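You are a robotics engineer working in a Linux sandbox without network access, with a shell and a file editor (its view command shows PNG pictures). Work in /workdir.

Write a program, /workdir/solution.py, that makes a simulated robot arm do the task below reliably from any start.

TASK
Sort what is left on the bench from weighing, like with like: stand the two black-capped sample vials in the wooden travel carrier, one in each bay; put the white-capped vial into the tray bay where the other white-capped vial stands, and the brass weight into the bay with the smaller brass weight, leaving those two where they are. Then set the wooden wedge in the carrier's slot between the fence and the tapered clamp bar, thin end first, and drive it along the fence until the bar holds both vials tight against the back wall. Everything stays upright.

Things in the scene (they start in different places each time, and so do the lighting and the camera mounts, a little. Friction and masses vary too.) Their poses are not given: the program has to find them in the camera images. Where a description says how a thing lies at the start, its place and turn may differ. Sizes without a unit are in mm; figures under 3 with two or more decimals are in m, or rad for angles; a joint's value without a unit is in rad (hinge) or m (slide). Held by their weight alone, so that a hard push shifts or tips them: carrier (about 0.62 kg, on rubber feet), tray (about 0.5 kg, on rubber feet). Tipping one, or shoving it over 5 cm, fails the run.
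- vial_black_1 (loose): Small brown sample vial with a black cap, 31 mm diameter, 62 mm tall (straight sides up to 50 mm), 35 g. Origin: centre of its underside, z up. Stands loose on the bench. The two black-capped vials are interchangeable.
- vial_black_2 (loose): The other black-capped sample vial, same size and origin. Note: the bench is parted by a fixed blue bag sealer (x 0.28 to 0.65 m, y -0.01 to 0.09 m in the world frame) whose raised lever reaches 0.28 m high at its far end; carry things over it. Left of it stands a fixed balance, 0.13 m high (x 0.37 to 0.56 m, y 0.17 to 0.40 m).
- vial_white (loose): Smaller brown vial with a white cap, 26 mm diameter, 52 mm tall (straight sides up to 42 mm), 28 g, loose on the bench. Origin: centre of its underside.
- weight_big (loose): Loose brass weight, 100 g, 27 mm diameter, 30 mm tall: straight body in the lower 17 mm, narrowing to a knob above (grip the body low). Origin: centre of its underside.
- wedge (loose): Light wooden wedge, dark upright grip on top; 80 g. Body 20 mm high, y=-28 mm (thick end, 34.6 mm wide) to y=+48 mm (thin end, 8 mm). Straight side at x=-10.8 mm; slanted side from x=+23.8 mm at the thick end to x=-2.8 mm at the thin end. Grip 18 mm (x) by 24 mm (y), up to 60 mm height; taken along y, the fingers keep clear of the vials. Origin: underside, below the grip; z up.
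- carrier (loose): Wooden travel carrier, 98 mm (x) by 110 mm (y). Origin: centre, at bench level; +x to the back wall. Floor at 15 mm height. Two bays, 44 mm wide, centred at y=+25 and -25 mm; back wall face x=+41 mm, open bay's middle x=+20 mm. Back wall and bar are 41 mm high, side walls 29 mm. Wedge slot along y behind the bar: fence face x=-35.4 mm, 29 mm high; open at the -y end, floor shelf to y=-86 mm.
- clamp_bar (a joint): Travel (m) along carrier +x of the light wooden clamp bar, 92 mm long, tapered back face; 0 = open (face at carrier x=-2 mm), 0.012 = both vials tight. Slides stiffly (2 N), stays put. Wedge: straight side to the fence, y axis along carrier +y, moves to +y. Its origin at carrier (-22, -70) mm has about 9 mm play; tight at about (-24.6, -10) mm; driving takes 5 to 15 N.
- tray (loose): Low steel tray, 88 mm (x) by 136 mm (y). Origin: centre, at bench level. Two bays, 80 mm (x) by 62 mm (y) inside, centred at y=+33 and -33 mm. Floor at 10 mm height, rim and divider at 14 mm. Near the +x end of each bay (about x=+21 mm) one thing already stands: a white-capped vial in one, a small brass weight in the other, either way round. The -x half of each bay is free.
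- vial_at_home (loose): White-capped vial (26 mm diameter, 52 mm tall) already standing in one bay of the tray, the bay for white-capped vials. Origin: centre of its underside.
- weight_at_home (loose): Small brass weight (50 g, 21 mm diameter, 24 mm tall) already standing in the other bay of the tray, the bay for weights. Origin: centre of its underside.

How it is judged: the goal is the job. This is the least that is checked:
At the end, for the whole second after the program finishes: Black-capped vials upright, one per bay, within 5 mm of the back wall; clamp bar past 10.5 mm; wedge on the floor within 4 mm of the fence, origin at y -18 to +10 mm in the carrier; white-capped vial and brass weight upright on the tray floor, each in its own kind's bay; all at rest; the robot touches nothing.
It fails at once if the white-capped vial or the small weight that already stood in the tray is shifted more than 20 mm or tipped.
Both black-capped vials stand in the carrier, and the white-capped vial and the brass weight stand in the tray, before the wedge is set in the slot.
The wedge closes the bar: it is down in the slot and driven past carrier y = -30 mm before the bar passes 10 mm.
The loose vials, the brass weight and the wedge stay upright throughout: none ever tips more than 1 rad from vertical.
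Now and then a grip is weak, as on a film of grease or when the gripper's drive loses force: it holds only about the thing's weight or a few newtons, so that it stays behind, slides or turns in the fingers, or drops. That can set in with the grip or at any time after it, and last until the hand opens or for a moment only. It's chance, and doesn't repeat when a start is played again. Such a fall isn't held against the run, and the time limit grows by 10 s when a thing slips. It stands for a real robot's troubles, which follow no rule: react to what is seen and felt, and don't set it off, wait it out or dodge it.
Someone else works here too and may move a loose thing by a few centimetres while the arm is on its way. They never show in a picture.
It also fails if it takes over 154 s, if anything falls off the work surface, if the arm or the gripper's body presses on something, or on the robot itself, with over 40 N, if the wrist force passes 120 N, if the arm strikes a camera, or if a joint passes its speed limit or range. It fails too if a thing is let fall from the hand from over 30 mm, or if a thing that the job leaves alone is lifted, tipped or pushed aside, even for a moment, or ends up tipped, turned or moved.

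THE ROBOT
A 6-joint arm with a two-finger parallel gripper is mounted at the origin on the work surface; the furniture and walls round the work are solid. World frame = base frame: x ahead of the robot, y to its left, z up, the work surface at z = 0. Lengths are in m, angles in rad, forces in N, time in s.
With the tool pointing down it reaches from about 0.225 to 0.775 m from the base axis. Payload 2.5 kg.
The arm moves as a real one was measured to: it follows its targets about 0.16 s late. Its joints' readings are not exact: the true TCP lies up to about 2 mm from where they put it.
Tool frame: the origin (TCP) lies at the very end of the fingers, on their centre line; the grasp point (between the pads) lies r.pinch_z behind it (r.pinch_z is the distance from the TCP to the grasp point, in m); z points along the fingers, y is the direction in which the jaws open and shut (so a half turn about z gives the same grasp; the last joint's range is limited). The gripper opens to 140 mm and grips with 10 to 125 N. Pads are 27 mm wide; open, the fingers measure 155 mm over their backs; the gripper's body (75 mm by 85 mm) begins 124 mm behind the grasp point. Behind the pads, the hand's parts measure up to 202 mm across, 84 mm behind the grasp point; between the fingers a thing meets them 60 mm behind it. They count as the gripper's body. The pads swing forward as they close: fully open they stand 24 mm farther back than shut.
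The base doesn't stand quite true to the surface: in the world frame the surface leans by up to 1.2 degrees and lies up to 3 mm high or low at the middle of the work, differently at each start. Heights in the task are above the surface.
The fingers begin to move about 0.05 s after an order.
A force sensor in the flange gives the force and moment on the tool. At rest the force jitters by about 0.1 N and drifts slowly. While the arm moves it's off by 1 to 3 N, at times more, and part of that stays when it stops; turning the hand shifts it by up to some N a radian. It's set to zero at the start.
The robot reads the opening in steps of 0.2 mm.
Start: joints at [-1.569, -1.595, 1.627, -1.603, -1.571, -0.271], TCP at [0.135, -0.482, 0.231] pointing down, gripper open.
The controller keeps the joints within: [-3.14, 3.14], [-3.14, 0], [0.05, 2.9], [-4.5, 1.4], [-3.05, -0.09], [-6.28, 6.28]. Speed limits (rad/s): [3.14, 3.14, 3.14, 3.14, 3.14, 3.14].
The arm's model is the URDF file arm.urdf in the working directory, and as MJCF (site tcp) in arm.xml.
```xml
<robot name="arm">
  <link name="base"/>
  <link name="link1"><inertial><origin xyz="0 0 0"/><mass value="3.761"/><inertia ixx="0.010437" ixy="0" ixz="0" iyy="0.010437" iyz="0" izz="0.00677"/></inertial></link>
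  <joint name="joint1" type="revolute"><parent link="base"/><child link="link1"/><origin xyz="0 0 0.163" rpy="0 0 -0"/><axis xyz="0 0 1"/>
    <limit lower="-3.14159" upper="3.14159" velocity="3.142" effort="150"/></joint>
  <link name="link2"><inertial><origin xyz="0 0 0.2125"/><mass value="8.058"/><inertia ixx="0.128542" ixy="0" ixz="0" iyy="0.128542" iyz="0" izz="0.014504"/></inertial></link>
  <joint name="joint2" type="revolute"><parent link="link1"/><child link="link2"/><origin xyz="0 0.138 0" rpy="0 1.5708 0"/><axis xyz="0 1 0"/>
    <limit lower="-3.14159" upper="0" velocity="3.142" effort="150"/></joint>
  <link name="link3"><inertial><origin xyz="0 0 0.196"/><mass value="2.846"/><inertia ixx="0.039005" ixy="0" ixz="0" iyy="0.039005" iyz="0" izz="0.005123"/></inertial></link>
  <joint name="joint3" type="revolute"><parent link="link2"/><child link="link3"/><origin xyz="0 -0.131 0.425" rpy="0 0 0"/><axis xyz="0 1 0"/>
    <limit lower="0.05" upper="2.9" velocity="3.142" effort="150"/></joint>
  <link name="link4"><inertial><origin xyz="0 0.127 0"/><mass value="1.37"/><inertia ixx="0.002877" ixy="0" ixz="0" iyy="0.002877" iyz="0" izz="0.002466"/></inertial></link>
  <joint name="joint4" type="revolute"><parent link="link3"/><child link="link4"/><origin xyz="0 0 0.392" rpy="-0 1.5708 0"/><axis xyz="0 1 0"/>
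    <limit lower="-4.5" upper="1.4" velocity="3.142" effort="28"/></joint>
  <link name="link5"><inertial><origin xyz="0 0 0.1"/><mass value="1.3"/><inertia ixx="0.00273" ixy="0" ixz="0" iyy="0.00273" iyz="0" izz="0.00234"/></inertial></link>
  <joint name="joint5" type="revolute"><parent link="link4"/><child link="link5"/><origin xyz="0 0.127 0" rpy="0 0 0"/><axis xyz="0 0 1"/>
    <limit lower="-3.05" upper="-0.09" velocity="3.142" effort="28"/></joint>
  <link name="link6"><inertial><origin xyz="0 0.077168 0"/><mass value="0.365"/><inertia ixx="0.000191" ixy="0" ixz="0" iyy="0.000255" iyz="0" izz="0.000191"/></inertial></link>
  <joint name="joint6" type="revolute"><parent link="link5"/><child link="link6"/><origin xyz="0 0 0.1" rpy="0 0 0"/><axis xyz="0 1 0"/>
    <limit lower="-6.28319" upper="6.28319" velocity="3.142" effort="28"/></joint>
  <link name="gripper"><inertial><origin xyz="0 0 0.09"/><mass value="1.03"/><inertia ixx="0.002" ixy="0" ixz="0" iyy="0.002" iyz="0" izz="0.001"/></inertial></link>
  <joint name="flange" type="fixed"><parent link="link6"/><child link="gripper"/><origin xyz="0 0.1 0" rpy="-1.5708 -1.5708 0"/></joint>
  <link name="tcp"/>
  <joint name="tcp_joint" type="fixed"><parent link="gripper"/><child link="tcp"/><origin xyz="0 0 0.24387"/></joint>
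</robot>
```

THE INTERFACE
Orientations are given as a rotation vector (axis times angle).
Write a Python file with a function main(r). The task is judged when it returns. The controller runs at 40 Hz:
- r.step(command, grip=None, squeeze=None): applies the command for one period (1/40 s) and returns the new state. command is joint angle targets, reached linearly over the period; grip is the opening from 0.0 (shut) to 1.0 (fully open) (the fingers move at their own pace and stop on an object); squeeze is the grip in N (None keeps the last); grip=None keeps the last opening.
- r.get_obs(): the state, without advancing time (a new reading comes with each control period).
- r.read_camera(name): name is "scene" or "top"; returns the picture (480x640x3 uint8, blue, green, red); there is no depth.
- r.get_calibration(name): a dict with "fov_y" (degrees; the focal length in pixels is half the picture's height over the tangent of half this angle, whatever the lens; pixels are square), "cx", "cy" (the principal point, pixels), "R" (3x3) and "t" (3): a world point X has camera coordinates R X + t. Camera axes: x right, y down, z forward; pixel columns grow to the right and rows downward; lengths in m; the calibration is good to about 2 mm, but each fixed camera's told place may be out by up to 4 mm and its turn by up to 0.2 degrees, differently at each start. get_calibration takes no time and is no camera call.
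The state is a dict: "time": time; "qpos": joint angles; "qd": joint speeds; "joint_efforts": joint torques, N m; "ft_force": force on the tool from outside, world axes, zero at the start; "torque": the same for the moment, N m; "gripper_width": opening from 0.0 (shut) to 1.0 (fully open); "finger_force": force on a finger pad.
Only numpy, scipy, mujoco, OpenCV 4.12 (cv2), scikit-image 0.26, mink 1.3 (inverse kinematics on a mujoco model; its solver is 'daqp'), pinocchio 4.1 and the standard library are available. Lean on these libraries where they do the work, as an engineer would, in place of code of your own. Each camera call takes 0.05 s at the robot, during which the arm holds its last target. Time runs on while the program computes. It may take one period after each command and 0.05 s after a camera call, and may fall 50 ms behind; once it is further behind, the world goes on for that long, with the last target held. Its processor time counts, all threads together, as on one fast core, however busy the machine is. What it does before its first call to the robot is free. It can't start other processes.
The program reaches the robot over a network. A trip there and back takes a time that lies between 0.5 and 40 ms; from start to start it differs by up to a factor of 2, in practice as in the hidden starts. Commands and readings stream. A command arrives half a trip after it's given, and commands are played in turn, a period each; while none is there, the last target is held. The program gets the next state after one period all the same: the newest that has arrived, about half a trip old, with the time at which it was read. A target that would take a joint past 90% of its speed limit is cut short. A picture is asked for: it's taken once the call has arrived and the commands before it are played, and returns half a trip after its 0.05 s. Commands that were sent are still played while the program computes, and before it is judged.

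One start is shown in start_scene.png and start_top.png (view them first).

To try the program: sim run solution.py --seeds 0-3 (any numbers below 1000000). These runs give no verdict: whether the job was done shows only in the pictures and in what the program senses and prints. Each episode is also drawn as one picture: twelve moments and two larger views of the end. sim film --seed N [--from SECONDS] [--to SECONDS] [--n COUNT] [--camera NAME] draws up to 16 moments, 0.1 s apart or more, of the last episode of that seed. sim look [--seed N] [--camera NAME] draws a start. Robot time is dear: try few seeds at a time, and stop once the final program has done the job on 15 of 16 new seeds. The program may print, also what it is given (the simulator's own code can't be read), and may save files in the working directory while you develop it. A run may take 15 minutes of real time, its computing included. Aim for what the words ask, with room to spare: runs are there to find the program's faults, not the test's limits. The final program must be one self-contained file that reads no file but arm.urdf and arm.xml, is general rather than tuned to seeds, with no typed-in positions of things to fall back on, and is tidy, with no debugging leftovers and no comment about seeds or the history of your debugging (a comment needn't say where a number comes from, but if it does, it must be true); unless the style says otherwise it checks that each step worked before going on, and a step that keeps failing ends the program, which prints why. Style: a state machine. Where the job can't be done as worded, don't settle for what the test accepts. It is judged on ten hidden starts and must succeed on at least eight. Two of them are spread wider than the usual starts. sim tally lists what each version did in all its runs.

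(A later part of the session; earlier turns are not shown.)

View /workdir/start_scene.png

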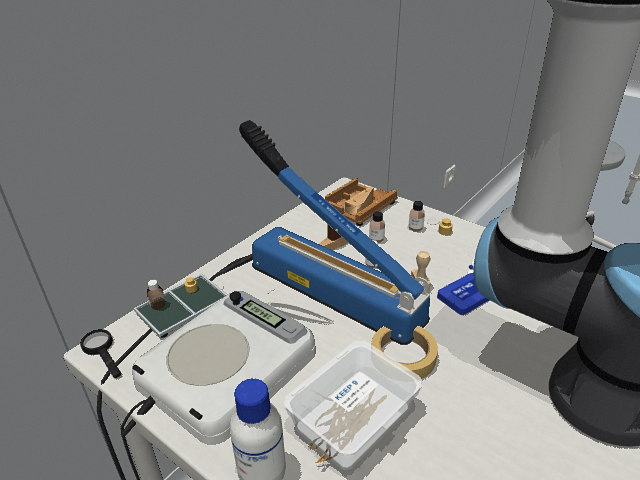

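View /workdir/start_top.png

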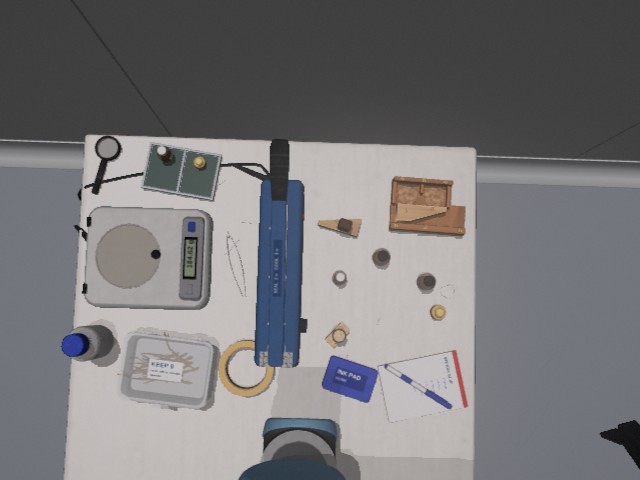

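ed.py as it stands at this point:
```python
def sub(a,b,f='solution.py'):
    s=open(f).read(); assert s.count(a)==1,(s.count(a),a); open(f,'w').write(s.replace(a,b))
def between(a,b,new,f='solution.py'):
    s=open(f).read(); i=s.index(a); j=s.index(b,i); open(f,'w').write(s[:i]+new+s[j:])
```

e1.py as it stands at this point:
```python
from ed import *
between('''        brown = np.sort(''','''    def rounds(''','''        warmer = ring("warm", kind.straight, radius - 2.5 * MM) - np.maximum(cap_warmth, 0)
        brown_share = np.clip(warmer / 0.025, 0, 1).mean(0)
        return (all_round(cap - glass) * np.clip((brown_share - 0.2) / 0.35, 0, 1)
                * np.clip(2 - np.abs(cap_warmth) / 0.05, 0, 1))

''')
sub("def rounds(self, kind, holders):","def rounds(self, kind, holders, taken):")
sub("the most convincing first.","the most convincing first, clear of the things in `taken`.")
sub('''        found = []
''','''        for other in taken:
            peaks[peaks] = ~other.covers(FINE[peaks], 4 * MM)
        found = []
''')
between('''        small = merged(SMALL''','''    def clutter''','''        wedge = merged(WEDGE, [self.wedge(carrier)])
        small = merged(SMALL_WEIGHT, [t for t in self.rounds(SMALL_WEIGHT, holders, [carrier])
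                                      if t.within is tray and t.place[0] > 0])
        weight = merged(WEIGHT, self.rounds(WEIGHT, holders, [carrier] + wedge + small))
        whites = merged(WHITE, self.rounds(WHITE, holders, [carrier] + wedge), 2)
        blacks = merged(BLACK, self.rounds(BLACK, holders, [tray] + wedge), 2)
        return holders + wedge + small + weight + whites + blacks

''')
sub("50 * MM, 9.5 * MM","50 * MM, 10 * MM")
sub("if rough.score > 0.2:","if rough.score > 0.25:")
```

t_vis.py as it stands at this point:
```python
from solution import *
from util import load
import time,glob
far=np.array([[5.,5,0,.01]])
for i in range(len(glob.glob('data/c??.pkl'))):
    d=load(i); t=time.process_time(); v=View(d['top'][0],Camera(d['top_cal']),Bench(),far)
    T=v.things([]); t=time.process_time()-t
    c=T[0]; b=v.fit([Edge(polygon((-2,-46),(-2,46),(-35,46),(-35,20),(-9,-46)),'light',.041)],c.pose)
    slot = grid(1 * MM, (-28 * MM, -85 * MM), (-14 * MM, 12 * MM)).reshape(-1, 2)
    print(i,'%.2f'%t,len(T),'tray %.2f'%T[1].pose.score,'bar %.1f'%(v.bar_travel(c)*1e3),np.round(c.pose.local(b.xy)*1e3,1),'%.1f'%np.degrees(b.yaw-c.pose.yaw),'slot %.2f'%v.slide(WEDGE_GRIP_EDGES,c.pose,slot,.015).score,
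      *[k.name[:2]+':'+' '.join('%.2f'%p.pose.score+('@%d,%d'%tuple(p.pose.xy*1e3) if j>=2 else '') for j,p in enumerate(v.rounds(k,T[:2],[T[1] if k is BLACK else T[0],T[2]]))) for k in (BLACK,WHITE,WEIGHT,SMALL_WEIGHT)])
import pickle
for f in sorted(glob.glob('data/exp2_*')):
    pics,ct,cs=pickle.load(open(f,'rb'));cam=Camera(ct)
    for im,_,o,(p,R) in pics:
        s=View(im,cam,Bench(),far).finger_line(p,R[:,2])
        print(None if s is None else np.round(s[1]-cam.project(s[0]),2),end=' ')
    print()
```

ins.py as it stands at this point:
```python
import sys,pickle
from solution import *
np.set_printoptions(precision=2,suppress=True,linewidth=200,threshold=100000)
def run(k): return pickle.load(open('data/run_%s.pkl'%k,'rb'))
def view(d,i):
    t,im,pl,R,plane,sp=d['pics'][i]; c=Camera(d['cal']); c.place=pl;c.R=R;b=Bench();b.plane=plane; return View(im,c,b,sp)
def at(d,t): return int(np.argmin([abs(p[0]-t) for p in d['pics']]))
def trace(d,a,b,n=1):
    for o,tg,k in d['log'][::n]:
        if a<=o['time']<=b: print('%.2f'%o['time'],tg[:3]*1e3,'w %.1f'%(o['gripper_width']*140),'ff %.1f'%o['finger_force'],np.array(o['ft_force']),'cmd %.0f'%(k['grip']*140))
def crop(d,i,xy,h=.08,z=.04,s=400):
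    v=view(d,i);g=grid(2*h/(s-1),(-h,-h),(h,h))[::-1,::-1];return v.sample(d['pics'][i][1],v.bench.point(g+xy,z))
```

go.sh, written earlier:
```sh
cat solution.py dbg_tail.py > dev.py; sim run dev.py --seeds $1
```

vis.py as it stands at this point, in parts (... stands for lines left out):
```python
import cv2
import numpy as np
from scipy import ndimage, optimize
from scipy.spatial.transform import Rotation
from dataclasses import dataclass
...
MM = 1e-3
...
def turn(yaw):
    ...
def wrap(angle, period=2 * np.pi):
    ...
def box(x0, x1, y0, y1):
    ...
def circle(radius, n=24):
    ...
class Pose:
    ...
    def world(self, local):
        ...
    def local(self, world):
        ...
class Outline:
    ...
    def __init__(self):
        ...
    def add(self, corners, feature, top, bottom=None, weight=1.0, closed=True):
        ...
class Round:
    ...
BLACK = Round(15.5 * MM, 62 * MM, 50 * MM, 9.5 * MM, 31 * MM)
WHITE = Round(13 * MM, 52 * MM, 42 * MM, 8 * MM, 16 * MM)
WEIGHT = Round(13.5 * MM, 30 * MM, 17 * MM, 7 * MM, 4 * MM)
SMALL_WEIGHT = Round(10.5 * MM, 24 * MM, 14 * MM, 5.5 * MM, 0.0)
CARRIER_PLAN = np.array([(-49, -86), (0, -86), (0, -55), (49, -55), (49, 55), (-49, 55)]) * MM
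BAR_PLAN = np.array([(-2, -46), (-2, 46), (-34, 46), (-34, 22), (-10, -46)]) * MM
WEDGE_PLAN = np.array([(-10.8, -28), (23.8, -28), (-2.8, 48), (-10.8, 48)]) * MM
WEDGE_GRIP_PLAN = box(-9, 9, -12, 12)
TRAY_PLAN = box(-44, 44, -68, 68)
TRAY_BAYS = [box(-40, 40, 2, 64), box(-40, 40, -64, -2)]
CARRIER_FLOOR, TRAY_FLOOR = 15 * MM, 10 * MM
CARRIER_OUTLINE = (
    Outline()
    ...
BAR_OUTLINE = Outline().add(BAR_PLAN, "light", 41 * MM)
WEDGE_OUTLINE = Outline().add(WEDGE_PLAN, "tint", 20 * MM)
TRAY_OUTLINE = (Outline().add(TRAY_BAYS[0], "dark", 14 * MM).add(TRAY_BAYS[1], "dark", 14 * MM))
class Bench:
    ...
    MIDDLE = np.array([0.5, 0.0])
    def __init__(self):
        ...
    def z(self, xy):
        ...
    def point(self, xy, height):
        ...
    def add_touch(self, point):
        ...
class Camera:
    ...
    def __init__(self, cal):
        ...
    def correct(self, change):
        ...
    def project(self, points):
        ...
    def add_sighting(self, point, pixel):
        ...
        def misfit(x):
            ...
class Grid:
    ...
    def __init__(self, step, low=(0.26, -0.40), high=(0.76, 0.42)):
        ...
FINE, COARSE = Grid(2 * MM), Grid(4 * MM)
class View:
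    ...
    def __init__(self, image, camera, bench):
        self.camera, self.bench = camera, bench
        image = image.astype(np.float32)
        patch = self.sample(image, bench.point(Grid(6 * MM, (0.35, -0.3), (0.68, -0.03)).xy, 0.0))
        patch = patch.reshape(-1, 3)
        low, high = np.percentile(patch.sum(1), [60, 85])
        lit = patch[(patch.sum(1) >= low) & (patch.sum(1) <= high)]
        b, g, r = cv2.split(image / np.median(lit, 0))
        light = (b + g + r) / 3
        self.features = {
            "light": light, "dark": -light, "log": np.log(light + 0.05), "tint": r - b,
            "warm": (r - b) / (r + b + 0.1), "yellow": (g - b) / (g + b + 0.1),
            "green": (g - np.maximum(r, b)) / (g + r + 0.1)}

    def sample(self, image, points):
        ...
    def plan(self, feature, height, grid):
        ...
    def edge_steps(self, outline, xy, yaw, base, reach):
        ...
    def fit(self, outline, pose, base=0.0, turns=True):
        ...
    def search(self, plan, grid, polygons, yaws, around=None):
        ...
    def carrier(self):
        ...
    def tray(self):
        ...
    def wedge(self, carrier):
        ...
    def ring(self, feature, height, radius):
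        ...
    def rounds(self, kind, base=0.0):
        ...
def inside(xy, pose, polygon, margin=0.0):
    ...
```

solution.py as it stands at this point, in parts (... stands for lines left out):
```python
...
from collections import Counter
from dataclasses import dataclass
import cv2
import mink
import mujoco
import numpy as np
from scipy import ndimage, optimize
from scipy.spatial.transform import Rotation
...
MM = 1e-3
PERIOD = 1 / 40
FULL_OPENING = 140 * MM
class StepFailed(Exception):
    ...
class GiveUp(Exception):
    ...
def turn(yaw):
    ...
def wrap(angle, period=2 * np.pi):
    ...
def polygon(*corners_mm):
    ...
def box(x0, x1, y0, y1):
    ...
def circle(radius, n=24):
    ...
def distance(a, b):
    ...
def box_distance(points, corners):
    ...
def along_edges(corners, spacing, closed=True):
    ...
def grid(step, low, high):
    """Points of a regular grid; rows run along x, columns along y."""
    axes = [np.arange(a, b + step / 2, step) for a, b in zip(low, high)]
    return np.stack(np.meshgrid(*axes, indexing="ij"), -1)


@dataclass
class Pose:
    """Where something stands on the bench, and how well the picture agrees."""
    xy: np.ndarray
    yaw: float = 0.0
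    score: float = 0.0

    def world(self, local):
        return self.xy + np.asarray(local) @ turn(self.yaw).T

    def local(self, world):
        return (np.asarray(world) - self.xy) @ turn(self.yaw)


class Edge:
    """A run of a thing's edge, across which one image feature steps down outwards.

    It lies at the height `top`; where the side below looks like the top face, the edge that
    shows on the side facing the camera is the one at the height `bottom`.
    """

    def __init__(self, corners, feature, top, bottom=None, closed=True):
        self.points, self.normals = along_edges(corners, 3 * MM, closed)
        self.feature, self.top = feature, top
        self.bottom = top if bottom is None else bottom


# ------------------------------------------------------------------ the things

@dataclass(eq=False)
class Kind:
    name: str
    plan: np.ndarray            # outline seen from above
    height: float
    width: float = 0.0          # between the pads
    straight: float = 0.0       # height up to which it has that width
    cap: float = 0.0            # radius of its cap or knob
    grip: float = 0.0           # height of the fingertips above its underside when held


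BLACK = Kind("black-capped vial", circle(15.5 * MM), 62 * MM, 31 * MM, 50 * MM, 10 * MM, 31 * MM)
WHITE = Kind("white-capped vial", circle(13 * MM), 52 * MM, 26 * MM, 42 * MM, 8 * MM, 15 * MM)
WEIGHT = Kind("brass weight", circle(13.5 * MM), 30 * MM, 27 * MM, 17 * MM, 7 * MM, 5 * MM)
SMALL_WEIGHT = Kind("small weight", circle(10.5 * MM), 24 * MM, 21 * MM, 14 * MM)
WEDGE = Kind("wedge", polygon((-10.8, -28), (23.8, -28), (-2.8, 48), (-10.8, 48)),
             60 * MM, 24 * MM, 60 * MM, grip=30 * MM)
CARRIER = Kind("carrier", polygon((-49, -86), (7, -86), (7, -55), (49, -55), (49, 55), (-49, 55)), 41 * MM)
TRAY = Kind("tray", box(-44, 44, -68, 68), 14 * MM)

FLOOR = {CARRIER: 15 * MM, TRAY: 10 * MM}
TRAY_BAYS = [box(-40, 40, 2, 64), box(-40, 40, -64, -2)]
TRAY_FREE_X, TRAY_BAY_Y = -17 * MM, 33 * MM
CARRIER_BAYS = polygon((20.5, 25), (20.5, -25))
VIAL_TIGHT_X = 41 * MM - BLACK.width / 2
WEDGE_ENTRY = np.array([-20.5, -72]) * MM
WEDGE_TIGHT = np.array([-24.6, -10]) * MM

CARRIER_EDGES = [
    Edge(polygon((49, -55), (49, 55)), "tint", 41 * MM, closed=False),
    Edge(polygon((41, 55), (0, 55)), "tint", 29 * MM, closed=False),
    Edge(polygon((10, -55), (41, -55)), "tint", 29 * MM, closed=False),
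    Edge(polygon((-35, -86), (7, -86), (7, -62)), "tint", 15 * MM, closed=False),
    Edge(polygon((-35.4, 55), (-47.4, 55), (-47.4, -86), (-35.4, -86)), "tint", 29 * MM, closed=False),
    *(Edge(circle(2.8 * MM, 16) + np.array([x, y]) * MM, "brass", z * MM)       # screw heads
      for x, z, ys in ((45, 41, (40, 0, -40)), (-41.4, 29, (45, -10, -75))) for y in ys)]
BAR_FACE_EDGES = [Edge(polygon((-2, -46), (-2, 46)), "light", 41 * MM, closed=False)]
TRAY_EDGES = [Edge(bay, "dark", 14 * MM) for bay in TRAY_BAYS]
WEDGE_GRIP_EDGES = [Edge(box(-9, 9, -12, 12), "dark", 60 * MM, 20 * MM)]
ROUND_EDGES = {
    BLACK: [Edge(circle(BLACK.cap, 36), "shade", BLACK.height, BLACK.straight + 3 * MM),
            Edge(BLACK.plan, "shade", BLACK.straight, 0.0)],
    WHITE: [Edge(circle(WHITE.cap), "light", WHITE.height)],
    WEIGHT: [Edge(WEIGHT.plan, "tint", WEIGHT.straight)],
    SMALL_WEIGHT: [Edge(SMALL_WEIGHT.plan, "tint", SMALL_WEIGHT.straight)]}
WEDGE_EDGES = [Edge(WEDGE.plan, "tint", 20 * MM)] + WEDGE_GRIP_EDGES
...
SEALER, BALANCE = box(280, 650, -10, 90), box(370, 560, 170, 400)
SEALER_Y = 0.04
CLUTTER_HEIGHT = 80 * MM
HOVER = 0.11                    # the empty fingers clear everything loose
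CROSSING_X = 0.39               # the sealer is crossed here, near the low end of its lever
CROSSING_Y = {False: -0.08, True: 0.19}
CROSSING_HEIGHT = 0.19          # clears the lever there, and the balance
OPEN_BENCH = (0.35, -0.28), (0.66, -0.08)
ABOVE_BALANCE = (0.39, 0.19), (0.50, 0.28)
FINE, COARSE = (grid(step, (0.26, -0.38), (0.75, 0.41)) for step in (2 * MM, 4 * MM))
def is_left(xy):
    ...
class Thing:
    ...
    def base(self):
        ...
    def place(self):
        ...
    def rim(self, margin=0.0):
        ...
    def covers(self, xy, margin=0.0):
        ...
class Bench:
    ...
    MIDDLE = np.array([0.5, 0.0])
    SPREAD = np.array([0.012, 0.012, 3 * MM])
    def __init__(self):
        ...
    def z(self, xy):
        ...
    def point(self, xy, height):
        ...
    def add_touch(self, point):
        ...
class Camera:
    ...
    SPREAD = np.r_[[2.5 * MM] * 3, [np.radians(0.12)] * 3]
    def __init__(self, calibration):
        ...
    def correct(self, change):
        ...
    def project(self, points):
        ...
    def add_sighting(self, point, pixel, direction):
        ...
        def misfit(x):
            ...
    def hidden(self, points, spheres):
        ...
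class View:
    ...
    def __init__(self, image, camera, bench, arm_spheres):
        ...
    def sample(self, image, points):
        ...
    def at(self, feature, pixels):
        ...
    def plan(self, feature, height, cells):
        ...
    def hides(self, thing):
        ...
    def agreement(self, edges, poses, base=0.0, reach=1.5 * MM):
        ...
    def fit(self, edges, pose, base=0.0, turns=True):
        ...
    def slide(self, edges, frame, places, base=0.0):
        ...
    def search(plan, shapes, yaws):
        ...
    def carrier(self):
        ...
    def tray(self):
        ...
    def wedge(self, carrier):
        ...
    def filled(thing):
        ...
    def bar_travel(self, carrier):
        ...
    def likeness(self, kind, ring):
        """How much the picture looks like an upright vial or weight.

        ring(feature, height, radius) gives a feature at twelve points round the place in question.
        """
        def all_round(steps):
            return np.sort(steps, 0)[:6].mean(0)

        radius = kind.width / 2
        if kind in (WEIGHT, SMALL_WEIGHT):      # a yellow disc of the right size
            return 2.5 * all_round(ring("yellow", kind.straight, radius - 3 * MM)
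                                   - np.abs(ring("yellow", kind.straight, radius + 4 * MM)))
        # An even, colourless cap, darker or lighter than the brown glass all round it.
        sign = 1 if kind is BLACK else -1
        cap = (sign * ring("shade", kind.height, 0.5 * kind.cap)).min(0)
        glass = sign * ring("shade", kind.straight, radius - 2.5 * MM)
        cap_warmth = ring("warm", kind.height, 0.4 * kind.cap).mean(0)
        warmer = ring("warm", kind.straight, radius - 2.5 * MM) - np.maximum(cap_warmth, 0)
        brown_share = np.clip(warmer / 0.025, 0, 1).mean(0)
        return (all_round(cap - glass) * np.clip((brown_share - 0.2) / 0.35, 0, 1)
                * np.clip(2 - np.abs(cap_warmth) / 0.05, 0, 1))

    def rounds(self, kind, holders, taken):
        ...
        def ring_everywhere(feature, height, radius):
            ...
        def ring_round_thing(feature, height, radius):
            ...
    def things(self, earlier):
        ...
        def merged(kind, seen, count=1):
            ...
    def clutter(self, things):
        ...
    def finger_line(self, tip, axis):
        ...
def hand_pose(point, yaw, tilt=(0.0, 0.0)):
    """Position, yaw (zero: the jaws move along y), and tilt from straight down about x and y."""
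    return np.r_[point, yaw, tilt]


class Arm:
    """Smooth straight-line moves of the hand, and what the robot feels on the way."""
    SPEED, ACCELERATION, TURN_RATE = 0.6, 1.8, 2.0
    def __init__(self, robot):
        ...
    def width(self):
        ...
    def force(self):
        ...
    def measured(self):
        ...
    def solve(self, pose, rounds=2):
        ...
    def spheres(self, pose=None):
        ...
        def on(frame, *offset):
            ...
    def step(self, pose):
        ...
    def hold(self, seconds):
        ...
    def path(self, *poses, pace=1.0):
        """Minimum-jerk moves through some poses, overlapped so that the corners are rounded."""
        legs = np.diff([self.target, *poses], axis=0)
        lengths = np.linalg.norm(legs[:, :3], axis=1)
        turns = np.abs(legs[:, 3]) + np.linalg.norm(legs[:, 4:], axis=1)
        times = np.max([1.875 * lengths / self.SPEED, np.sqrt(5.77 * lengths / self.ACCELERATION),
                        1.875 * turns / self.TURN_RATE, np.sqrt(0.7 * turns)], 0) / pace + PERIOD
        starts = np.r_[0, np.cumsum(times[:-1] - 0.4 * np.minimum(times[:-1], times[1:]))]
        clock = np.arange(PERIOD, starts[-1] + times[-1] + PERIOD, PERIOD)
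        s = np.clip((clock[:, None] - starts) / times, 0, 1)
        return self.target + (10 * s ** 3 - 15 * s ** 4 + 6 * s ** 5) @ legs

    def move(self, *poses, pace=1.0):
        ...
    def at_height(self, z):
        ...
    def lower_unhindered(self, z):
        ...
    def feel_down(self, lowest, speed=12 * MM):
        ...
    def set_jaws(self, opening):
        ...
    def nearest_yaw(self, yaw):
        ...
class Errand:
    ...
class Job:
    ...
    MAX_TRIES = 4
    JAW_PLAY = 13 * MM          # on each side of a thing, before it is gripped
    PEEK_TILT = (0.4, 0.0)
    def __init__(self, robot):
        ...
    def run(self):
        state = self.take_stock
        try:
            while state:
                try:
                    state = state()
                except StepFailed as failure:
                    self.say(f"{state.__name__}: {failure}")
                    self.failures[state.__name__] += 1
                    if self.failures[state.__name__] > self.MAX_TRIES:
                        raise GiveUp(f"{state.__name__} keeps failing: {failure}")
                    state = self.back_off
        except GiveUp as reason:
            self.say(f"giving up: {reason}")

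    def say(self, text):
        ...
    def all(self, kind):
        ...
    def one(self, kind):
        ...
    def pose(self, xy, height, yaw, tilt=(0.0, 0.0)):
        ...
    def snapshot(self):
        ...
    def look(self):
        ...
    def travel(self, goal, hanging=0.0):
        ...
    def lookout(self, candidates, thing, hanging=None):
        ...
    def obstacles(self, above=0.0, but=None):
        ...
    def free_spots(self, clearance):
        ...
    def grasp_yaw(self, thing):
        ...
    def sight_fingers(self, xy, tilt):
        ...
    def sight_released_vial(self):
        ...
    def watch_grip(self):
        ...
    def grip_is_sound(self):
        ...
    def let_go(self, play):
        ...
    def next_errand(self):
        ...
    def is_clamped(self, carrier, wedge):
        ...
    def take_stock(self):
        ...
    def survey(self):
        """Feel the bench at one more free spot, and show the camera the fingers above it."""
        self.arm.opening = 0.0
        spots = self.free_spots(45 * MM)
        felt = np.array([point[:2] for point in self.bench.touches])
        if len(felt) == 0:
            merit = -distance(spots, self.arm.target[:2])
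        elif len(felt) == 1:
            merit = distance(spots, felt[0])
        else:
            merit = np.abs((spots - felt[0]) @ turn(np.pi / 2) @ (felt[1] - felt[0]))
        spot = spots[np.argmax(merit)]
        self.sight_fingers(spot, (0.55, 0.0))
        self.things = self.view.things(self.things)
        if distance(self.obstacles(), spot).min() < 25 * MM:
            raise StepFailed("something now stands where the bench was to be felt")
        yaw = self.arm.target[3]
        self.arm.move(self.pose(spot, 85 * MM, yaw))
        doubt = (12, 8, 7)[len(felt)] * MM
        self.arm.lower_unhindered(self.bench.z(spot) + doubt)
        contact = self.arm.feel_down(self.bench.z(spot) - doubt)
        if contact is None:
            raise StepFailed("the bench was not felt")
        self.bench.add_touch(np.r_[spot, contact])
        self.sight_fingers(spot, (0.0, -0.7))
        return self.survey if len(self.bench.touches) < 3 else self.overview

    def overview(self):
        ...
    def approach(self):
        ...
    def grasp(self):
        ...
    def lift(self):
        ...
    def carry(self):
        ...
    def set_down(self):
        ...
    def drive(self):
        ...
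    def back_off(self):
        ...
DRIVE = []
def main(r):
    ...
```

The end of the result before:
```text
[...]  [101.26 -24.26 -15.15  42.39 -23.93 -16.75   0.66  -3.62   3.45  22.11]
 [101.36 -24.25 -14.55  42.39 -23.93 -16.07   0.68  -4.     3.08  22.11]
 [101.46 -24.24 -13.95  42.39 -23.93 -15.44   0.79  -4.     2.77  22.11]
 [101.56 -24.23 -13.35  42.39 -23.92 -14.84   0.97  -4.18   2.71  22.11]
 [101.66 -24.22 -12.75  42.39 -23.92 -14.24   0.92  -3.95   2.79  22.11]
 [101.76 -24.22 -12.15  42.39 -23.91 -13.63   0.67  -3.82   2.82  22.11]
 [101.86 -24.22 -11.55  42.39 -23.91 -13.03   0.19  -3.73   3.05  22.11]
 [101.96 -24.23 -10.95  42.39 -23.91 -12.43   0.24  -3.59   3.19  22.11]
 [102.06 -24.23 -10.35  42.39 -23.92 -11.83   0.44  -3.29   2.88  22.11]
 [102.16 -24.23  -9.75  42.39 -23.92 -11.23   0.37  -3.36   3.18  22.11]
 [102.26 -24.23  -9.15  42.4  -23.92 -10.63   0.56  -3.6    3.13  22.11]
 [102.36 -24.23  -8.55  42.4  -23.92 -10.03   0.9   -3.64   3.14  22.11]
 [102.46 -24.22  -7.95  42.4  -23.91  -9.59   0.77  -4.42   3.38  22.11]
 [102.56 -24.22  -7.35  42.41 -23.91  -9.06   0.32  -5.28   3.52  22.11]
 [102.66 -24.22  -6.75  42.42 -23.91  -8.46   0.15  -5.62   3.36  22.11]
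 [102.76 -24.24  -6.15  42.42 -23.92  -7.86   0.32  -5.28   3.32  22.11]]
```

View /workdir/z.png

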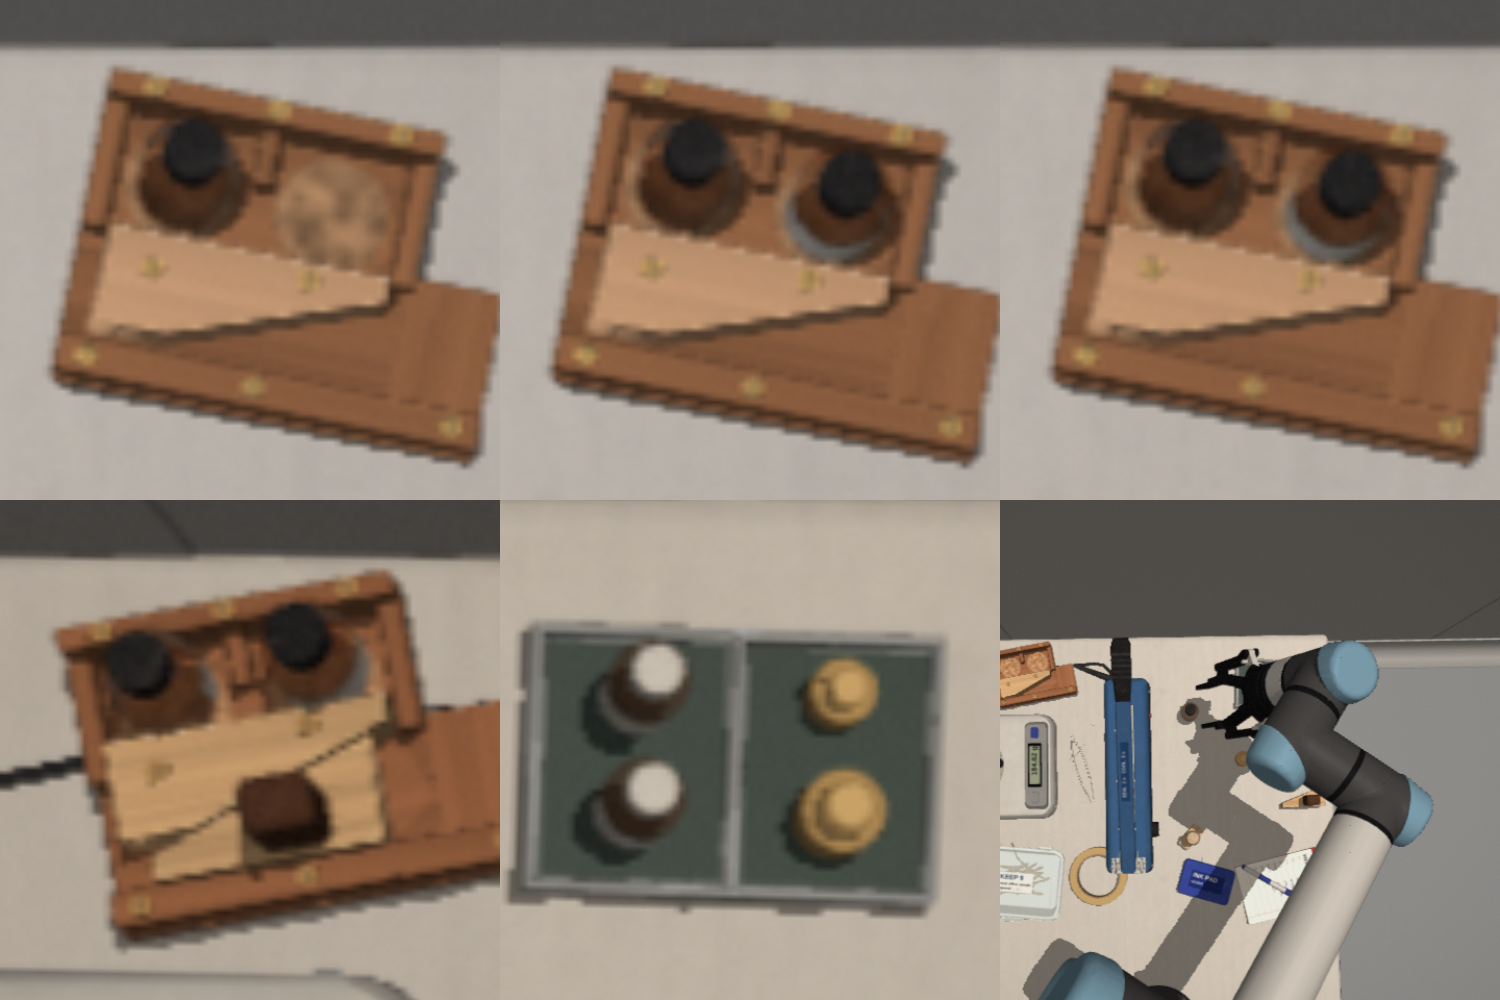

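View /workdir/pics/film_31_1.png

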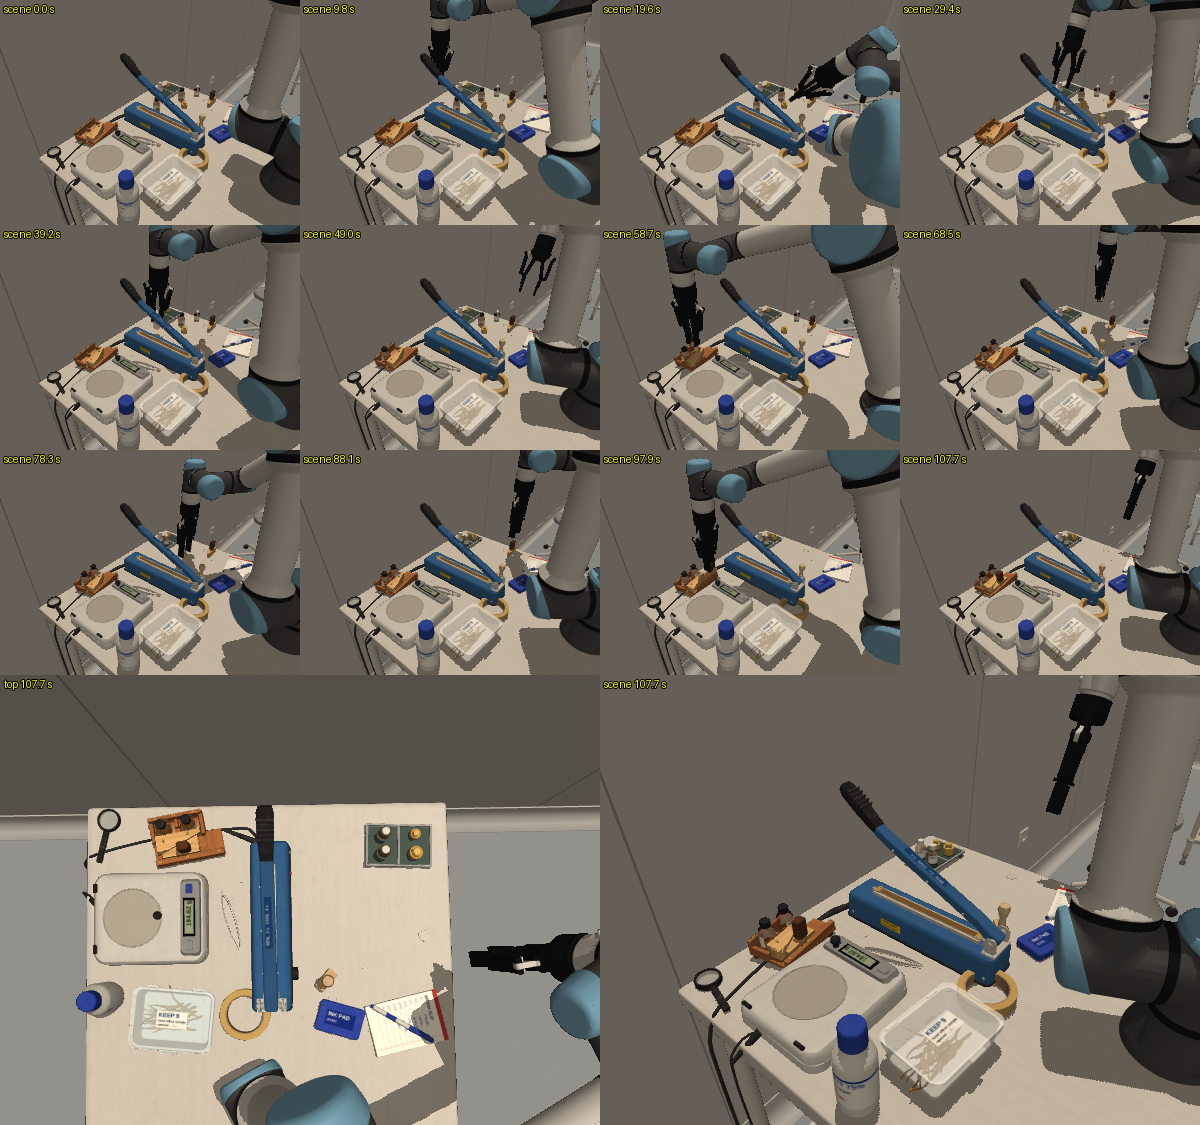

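```bash
cd /workdir; cat > e1.py <<'E'
from ed import *
sub('''        self.features = {
            "light": light, "dark": -light, "shade": -np.log(light + 0.05), "tint": r - b,
''','''        shade = -np.log(light + 0.05)
        self.features = {
            "light": light, "dark": -light, "shade": shade, "black": shade - 2 * np.abs(warm), "tint": r - b,
''')
sub('''[Edge(circle(BLACK.cap, 36), "shade",''','''[Edge(circle(BLACK.cap, 36), "black",''')
sub('''        sign = 1 if kind is BLACK else -1
        cap = (sign * ring("shade", kind.height, 0.5 * kind.cap)).min(0)
        glass = sign * ring("shade", kind.straight, radius - 2.5 * MM)
''','''        sign, feature = (1, "black") if kind is BLACK else (-1, "shade")
        cap = np.sort(sign * ring(feature, kind.height, 0.5 * kind.cap), 0)[:3].mean(0)
        glass = sign * ring(feature, kind.straight, radius - 2.5 * MM)
''')
sub("SPEED, ACCELERATION, TURN_RATE = 0.6, 1.8, 2.0","SPEED, ACCELERATION, JOINT_SPEED = 0.6, 1.8, 2.0")
between('''        legs = np.diff(''','''        starts = ''','''        legs = np.diff([self.target, *poses], axis=0)
        lengths = np.linalg.norm(legs[:, :3], axis=1)
        self.configuration.update(self.joints)
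        turns = np.zeros(len(legs))
        for i, (leg, end) in enumerate(zip(legs, poses)):
            joints = [self.configuration.q.copy()] + [self.solve(end - leg * k / 4) for k in (3, 2, 1, 0)]
            turns[i] = 4 * np.abs(np.diff(joints, axis=0)).max()
        times = np.max([1.875 * lengths / self.SPEED, np.sqrt(5.77 * lengths / self.ACCELERATION),
                        1.875 * turns / self.JOINT_SPEED, np.sqrt(0.7 * turns)], 0) / pace + PERIOD
''')
sub("self.sight_fingers(spot, (0.0, -0.7))","self.sight_fingers((max(spot[0], 0.52), spot[1]), (0.0, -0.6))")
sub('''                    state = state()
''','''                    name, state = state.__name__, state()
                    self.failures[name] = 0
''')
E
python3 e1.py; python3 t_vis.py | grep -o 'bl:.*wh' | tr '\n' ' '; python3 -c "
from ins import *
d=run(82761)
for t in (32,45,60,74):
  i=at(d,t);v=view(d,i);T=v.things([]);print(t,[(x.place*1e3 if x.within else 0,round(float(x.pose.score),2)) for x in v.rounds(BLACK,T[:2],T[1:3])])
d=run(341)
for t in (48,62,75,86,106):
  i=at(d,t);v=view(d,i);T=v.things([]);print(t,T[0].pose.xy*1e3,np.degrees(T[0].pose.yaw),[(x.place*1e3 if x.within else 0,round(float(x.pose.score),2)) for x in v.rounds(BLACK,T[:2],T[1:3])])
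"
cat >> dbg_tail.py <<'E'
        L=rec.log; ev=[]; on=False
        for o,tg,k in L:
            weak=k['grip']==0 and o['gripper_width']>0.05 and o['finger_force']<0.6*k['squeeze']
            if weak and not on: ev.append([o['time'],o['time'],tg[2],99])
            if weak: ev[-1][1]=o['time']; ev[-1][3]=min(ev[-1][3],o['finger_force'])
            on=weak
        print('weak',[np.round(e,2).tolist() for e in ev if e[1]-e[0]>0.3 or e[3]>0.5 and e[1]-e[0]>.1], 'q3max %.2f'%max(o['qpos'][2] for o,_,_ in L))
        D=np.array(DRIVE)
        if len(D): print('drive',[(round(r[5]),round(r[6],1),round(r[7],1),round(r[8],1)) for r in D[::22].tolist()+[D[-1].tolist()]])
E
time bash go.sh 2-5
```

```text
bl:0.73 0.68 wh bl:0.79 0.73 wh bl:0.69 0.58 wh bl:0.67 0.52 wh bl:0.74 0.68 wh bl:0.84 0.65 wh bl:0.49 0.45 wh bl:0.65 0.57 wh bl:0.81 0.59 wh bl:0.83 0.72 0.15@323,-64 wh bl:0.70 0.54 0.13@345,-48 wh bl:0.83 0.73 wh bl:0.84 0.62 wh bl:0.40 0.39 wh bl:0.68 0.68 wh bl:0.46 0.42 wh bl:0.71 0.66 wh bl:0.47 0.42 wh bl:0.75 0.62 wh bl:0.70 0.63 wh bl:0.28 0.22 wh bl:0.73 0.52 wh bl:0.78 0.59 wh bl:0.75 0.61 wh 32 [(0, 0.68), (array([20.46, 24.36]), 0.68)]
45 [(array([ 19.48, -25.14]), 0.72), (array([20.46, 24.36]), 0.66)]
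60 [(array([ 19.57, -25.12]), 0.7), (array([20.48, 24.26]), 0.68)]
74 [(array([ 19.57, -25.12]), 0.69), (array([20.28, 24.23]), 0.66)]
48 [628.2 225.3] 10.19724896433045 [(0, 0.77), (array([20.21, 24.94]), 0.61)]
62 [628.3 225.3] 10.19724896433045 [(array([ 20.3 , -25.49]), 0.68), (array([20.35, 25.12]), 0.65)]
75 [628.5 225.5] 10.19724896433045 [(array([ 20.07, -25.65]), 0.65), (array([20.35, 25.12]), 0.64)]
86 [628.5 225.5] 10.19724896433045 [(array([ 20.1 , -25.45]), 0.66), (array([20.31, 24.93]), 0.62)]
106 [627.8 228.3] 10.130625964896632 [(array([ 26.4 , -25.19]), 0.84), (array([26.93, 25.45]), 0.74)]
seed 2: ran (92.59 s, 6.19 s of it while the program computed)
  peaks (forces smoothed over 0.04 s; joint_speed as a share of its limit): {'wrist_N': 38.14, 'joint_speed': 0.57}; upsets: ['vial_black_1 was moved 19 mm at 7.1 s']
  printed:
      22.6 s  fetching the black-capped vial
      32.2 s  contact 0.5
      33.9 s  fetching the black-capped vial
      43.8 s  contact 0.4
      45.5 s  fetching the white-capped vial
      56.8 s  contact 0.6
      59.8 s  fetching the brass weight
      70.7 s  contact 0.6
      73.6 s  fetching the wedge
      83.6 s  contact 0.6
      89.2 s  wedge driven with 5 N
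      90.9 s  bar at 12.0 mm, vials within 0.0 mm of the back wall, wedge at [-24.2 -11.2] mm
      90.9 s  done: everything is sorted and the vials are clamped
    sight -2.0 0.8 -0.7 3.6 -0.2 -1.1 0.6 0.4 0.1 -0.2 0.3 0.0 plane [ 0.0029  0.0133 -0.0016]
    key 125641
    weak [[0.67, 1.24, 0.23, 0.0]] q3max 2.44
    drive [(-72, 0.1, 0.0, 0.1), (-65, 0.5, -1.3, 2.8), (-55, 0.2, -0.8, 3.2), (-45, 1.3, -1.3, 2.5), (-35, 0.9, -3.1, 3.0), (-25, 0.4, -3.3, 3.1), (-17, 0.1, -3.2, 2.9), (-13, 0.5, -3.4, 3.5), (-10, 0.3, -4.3, 3.0), (-8, -0.1, -4.7, 3.3)]
seed 3: ran (95.64 s, 6.12 s of it while the program computed)
  peaks (forces smoothed over 0.04 s; joint_speed as a share of its limit): {'wrist_N': 29.99, 'joint_speed': 0.59}; upsets: ['vial_black_1 was moved 25 mm at 1.5 s']
  printed:
      22.6 s  fetching the black-capped vial
      33.5 s  contact 0.4
      36.5 s  fetching the black-capped vial
      47.6 s  contact 0.5
      50.6 s  fetching the white-capped vial
      61.1 s  contact 0.6
      62.9 s  fetching the brass weight
      72.3 s  contact 0.5
      74.1 s  fetching the wedge
      85.4 s  contact 6.2
      91.0 s  wedge driven with 4 N
      93.9 s  bar at 12.0 mm, vials within 0.5 mm of the back wall, wedge at [-24.  -10.2] mm
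      93.9 s  done: everything is sorted and the vials are clamped
    sight -0.4 -1.6 -0.4 3.5 -0.3 -1.2 0.2 1.0 0.2 -0.6 0.4 0.1 plane [ 0.0187  0.0062 -0.0035]
    key 53130
    weak [[0.63, 1.21, 0.23, 0.0]] q3max 2.42
    drive [(-72, 0.1, 0.2, 0.1), (-65, 0.2, -0.7, 2.7), (-55, 0.2, -0.8, 2.7), (-45, -1.0, -2.1, 3.7), (-35, -1.6, -2.2, 3.3), (-25, -0.8, -2.8, 3.1), (-17, -0.2, -2.5, 2.4), (-13, 0.1, -2.6, 2.9), (-10, -0.4, -3.1, 3.2), (-8, 0.2, -4.0, 3.2)]
seed 4: ran (93.18 s, 6.34 s of it while the program computed)
  peaks (forces smoothed over 0.04 s; joint_speed as a share of its limit): {'wrist_N': 32.24, 'joint_speed': 0.6}
  printed:
      22.0 s  fetching the black-capped vial
      32.2 s  contact 0.5
      34.0 s  fetching the black-capped vial
      43.4 s  contact 0.5
      45.1 s  fetching the white-capped vial
      57.5 s  contact 0.3
      60.5 s  fetching the brass weight
      71.2 s  contact 0.2
      74.2 s  fetching the wedge
      84.2 s  contact 0.6
      89.8 s  wedge driven with 4 N
      91.5 s  bar at 11.6 mm, vials within 0.5 mm of the back wall, wedge at [-24.  -10.2] mm
      91.5 s  done: everything is sorted and the vials are clamped
    sight 2.4 1.2 0.3 2.3 0.2 -0.4 0.0 0.3 0.9 0.5 0.8 -0.5 plane [-0.0128 -0.003   0.0022]
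    key 43277
    weak [[0.68, 1.25, 0.23, 0.0]] q3max 2.37
    drive [(-72, 0.1, 0.0, 0.2), (-65, 0.2, -1.0, 2.1), (-55, 0.0, -1.1, 2.1), (-45, 1.1, -1.3, 2.3), (-35, 0.0, -3.3, 2.5), (-25, 0.3, -2.8, 2.4), (-17, 0.5, -3.4, 2.8), (-13, 0.3, -3.1, 2.9), (-10, 0.3, -3.7, 3.0), (-8, -0.1, -4.2, 3.0)]
seed 5: ran (95.83 s, 6.13 s of it while the program computed)
  peaks (forces smoothed over 0.04 s; joint_speed as a share of its limit): {'wrist_N': 33.79, 'joint_speed': 0.59}
  printed:
      22.5 s  fetching the black-capped vial
      33.6 s  contact 0.2
      36.6 s  fetching the black-capped vial
      47.1 s  contact 5.4
      50.1 s  fetching the white-capped vial
      60.7 s  contact 0.6
      62.4 s  fetching the brass weight
      71.7 s  contact 0.5
      73.5 s  fetching the wedge
      85.6 s  contact 0.6
      91.2 s  wedge driven with 4 N
      94.1 s  bar at 12.0 mm, vials within -1.0 mm of the back wall, wedge at [-24.2 -10. ] mm
      94.1 s  done: everything is sorted and the vials are clamped
    sight 0.4 0.8 0.1 3.4 -0.5 -0.8 1.2 -0.5 0.5 0.3 0.3 0.1 plane [-0.0013  0.0177 -0.0016]
    key 43766
    weak [[0.68, 1.26, 0.23, 0.0], [41.17, 41.27, 0.11, 2.88]] q3max 2.40
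    drive [(-72, 0.1, 0.1, -0.0), (-65, 0.0, -1.1, 2.7), (-55, 0.4, -1.3, 2.5), (-45, 0.6, -1.6, 2.2), (-35, -0.2, -3.7, 3.8), (-25, 0.7, -3.3, 2.9), (-17, 0.6, -3.2, 3.1), (-13, 0.5, -3.3, 2.9), (-10, 0.4, -3.5, 2.9), (-7, 0.1, -4.2, 3.5)]
seed 2 drawn, picture: /workdir/pics/film_35_2.png
seed 3 drawn, picture: /workdir/pics/film_35_3.png
seed 4 drawn, picture: /workdir/pics/film_35_4.png
seed 5 drawn, picture: /workdir/pics/film_35_5.png
4 run

real	2m15.611s
user	0m0.040s
sys	0m0.007s
```

```bash
cd /workdir; python3 -c "
from ins import *
rows=[]
for k in (125641,53130,43277,43766):
  d=run(k);L=d['log'];tt=np.array([o['time'] for o,_,_ in L]);row=[]
  for i in range(1,7):
    v=view(d,i);j=np.argmin(abs(tt-d['pics'][i][0]));tg=L[j][1];c=v.camera.project(tg[:3]).astype(int)
    row.append(cv2.resize(d['pics'][i][1][c[1]-30:c[1]+30,c[0]-30:c[0]+30],None,fx=4,fy=4,interpolation=cv2.INTER_CUBIC))
  rows.append(np.hstack(row))
  D=np.array(d['drive']);print(D[-40::3,7]); j=np.argmin(abs(tt-D[-1,0]));print([round(L[j+m][0]['ft_force'][1]-L[j][0]['ft_force'][1]+D[-1,7],1) for m in range(12)])
  a=view(d,len(d['pics'])-2).carrier().pose;b=view(d,len(d['pics'])-1).carrier().pose;print('moved',a.local(b.xy)*1e3,np.degrees(b.yaw-a.yaw))
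cv2.imwrite('z.png',np.vstack(rows))
trace(run(43766),41,41.5)
d=run(53130);L=d['log'];w=np.array([(o['time'],o['gripper_width']*140,o['finger_force']) for o,_,_ in L]);w=w[(w[:,0]>77.5)&(w[:,0]<86)];print(w[np.r_[True,(abs(np.diff(w[:,1:],axis=0))>[.1,1]).any(1)]])
"
```

View /workdir/z.png

```text
[-3.39 -3.21 -3.44 -3.47 -3.53 -3.69 -3.75 -4.17 -4.61 -4.48 -4.45 -4.52 -4.77 -4.74]
[np.float64(-4.7), np.float64(-4.3), np.float64(-4.0), np.float64(-3.7), np.float64(-4.0), np.float64(-4.1), np.float64(-4.0), np.float64(-4.3), np.float64(-3.8), np.float64(-4.0), np.float64(-4.1), np.float64(-0.5)]
moved [-0.03  3.85] 0.13324599886763291
[-2.59 -2.74 -2.64 -2.69 -2.53 -2.49 -2.75 -3.11 -3.17 -3.23 -3.72 -3.94 -4.24 -3.99]
[np.float64(-4.0), np.float64(-3.6), np.float64(-3.8), np.float64(-3.6), np.float64(-4.0), np.float64(-3.7), np.float64(-4.0), np.float64(-3.8), np.float64(-3.8), np.float64(-3.8), np.float64(-3.9), np.float64(-2.1)]
moved [-0.21  2.91] 0.5329839954705332
[-3.08 -3.28 -3.15 -2.89 -3.08 -3.46 -3.48 -3.6  -3.6  -4.17 -4.33 -4.37 -4.24 -4.19]
[np.float64(-4.2), np.float64(-4.2), np.float64(-4.3), np.float64(-4.4), np.float64(-3.9), np.float64(-4.1), np.float64(-4.1), np.float64(-4.3), np.float64(-4.2), np.float64(-4.4), np.float64(-4.4), np.float64(-2.5)]
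moved [0.02 2.84] 0.0
[-3.35 -3.31 -3.2  -3.11 -3.14 -3.29 -3.03 -3.33 -3.71 -4.07 -4.34 -4.16 -4.04 -4.19]
[np.float64(-4.2), np.float64(-3.8), np.float64(-3.7), np.float64(-4.3), np.float64(-4.1), np.float64(-4.2), np.float64(-4.1), np.float64(-4.1), np.float64(-4.1), np.float64(-4.2), np.float64(-4.3), np.float64(0.0)]
moved [-0.09  3.3 ] 0.1332459988676337
41.02 [ 414.5  -261.5    70.21] w 29.3 ff 24.7 [ 1.33 -0.64 -1.21] cmd 0
41.04 [ 414.5  -261.5    75.29] w 29.3 ff 24.7 [ 1.11 -0.15 -1.85] cmd 0
41.07 [ 414.5  -261.5    81.14] w 29.3 ff 24.7 [ 1.34 -0.24 -1.36] cmd 0
41.09 [ 414.5  -261.5    87.56] w 29.3 ff 24.7 [ 0.47  0.29 -1.56] cmd 0
41.12 [ 414.5  -261.5    94.33] w 29.3 ff 24.7 [ 0.62  0.02 -1.43] cmd 0
41.14 [ 414.5  -261.5   101.18] w 29.3 ff 24.7 [ 1.35  0.11 -1.66] cmd 0
41.17 [ 414.5  -261.5   107.88] w 30.2 ff 10.1 [ 2.16  0.59 -2.61] cmd 0
41.19 [ 414.5  -261.49  114.18] w 30.6 ff 4.3 [ 1.1   0.41 -2.22] cmd 0
41.22 [ 414.48 -261.33  119.92] w 30.6 ff 3.3 [ 0.32  0.61 -2.52] cmd 0
41.24 [ 414.4  -260.76  125.04] w 30.6 ff 3.1 [ 1.3  -0.51 -1.7 ] cmd 0
41.27 [ 414.24 -259.6   129.49] w 30.6 ff 2.9 [ 1.76 -0.66 -1.69] cmd 0
41.29 [ 413.99 -257.7   133.27] w 28.5 ff 30.7 [ 1.75 -0.57 -1.71] cmd 0
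41.32 [ 413.62 -254.95  136.45] w 28.5 ff 30.3 [ 1.27 -1.28  0.49] cmd 0
41.34 [ 413.12 -251.28  139.17] w 28.5 ff 30.3 [ 0.87 -1.45  0.98] cmd 0
41.37 [ 412.5  -246.66  141.65] w 28.5 ff 30.3 [ 0.65 -2.09  1.26] cmd 0
41.39 [ 411.75 -241.1   144.23] w 28.5 ff 30.3 [ 1.72 -0.77  1.06] cmd 0
41.42 [ 410.87 -234.61  147.21] w 28.5 ff 30.3 [ 1.25 -1.07  0.49] cmd 0
41.44 [ 409.88 -227.27  150.58] w 28.5 ff 30.3 [ 1.79 -1.49  0.49] cmd 0
41.47 [ 408.78 -219.14  154.3 ] w 28.5 ff 30.3 [ 2.37 -1.29 -0.25] cmd 0
41.49 [ 407.59 -210.34  158.34] w 28.5 ff 30.3 [ 1.9  -1.62 -0.35] cmd 0
[[77.51 42.15  0.  ]
 [77.53 35.91  0.  ]
 [77.56 29.67  0.  ]
 [77.58 23.62  7.01]
 [77.61 22.11 49.83]
 [79.16 23.06 25.7 ]
 [79.18 23.44 12.37]
 [79.21 23.62  8.57]
 [79.23 23.62  7.28]
 [79.26 21.55 54.61]]
```

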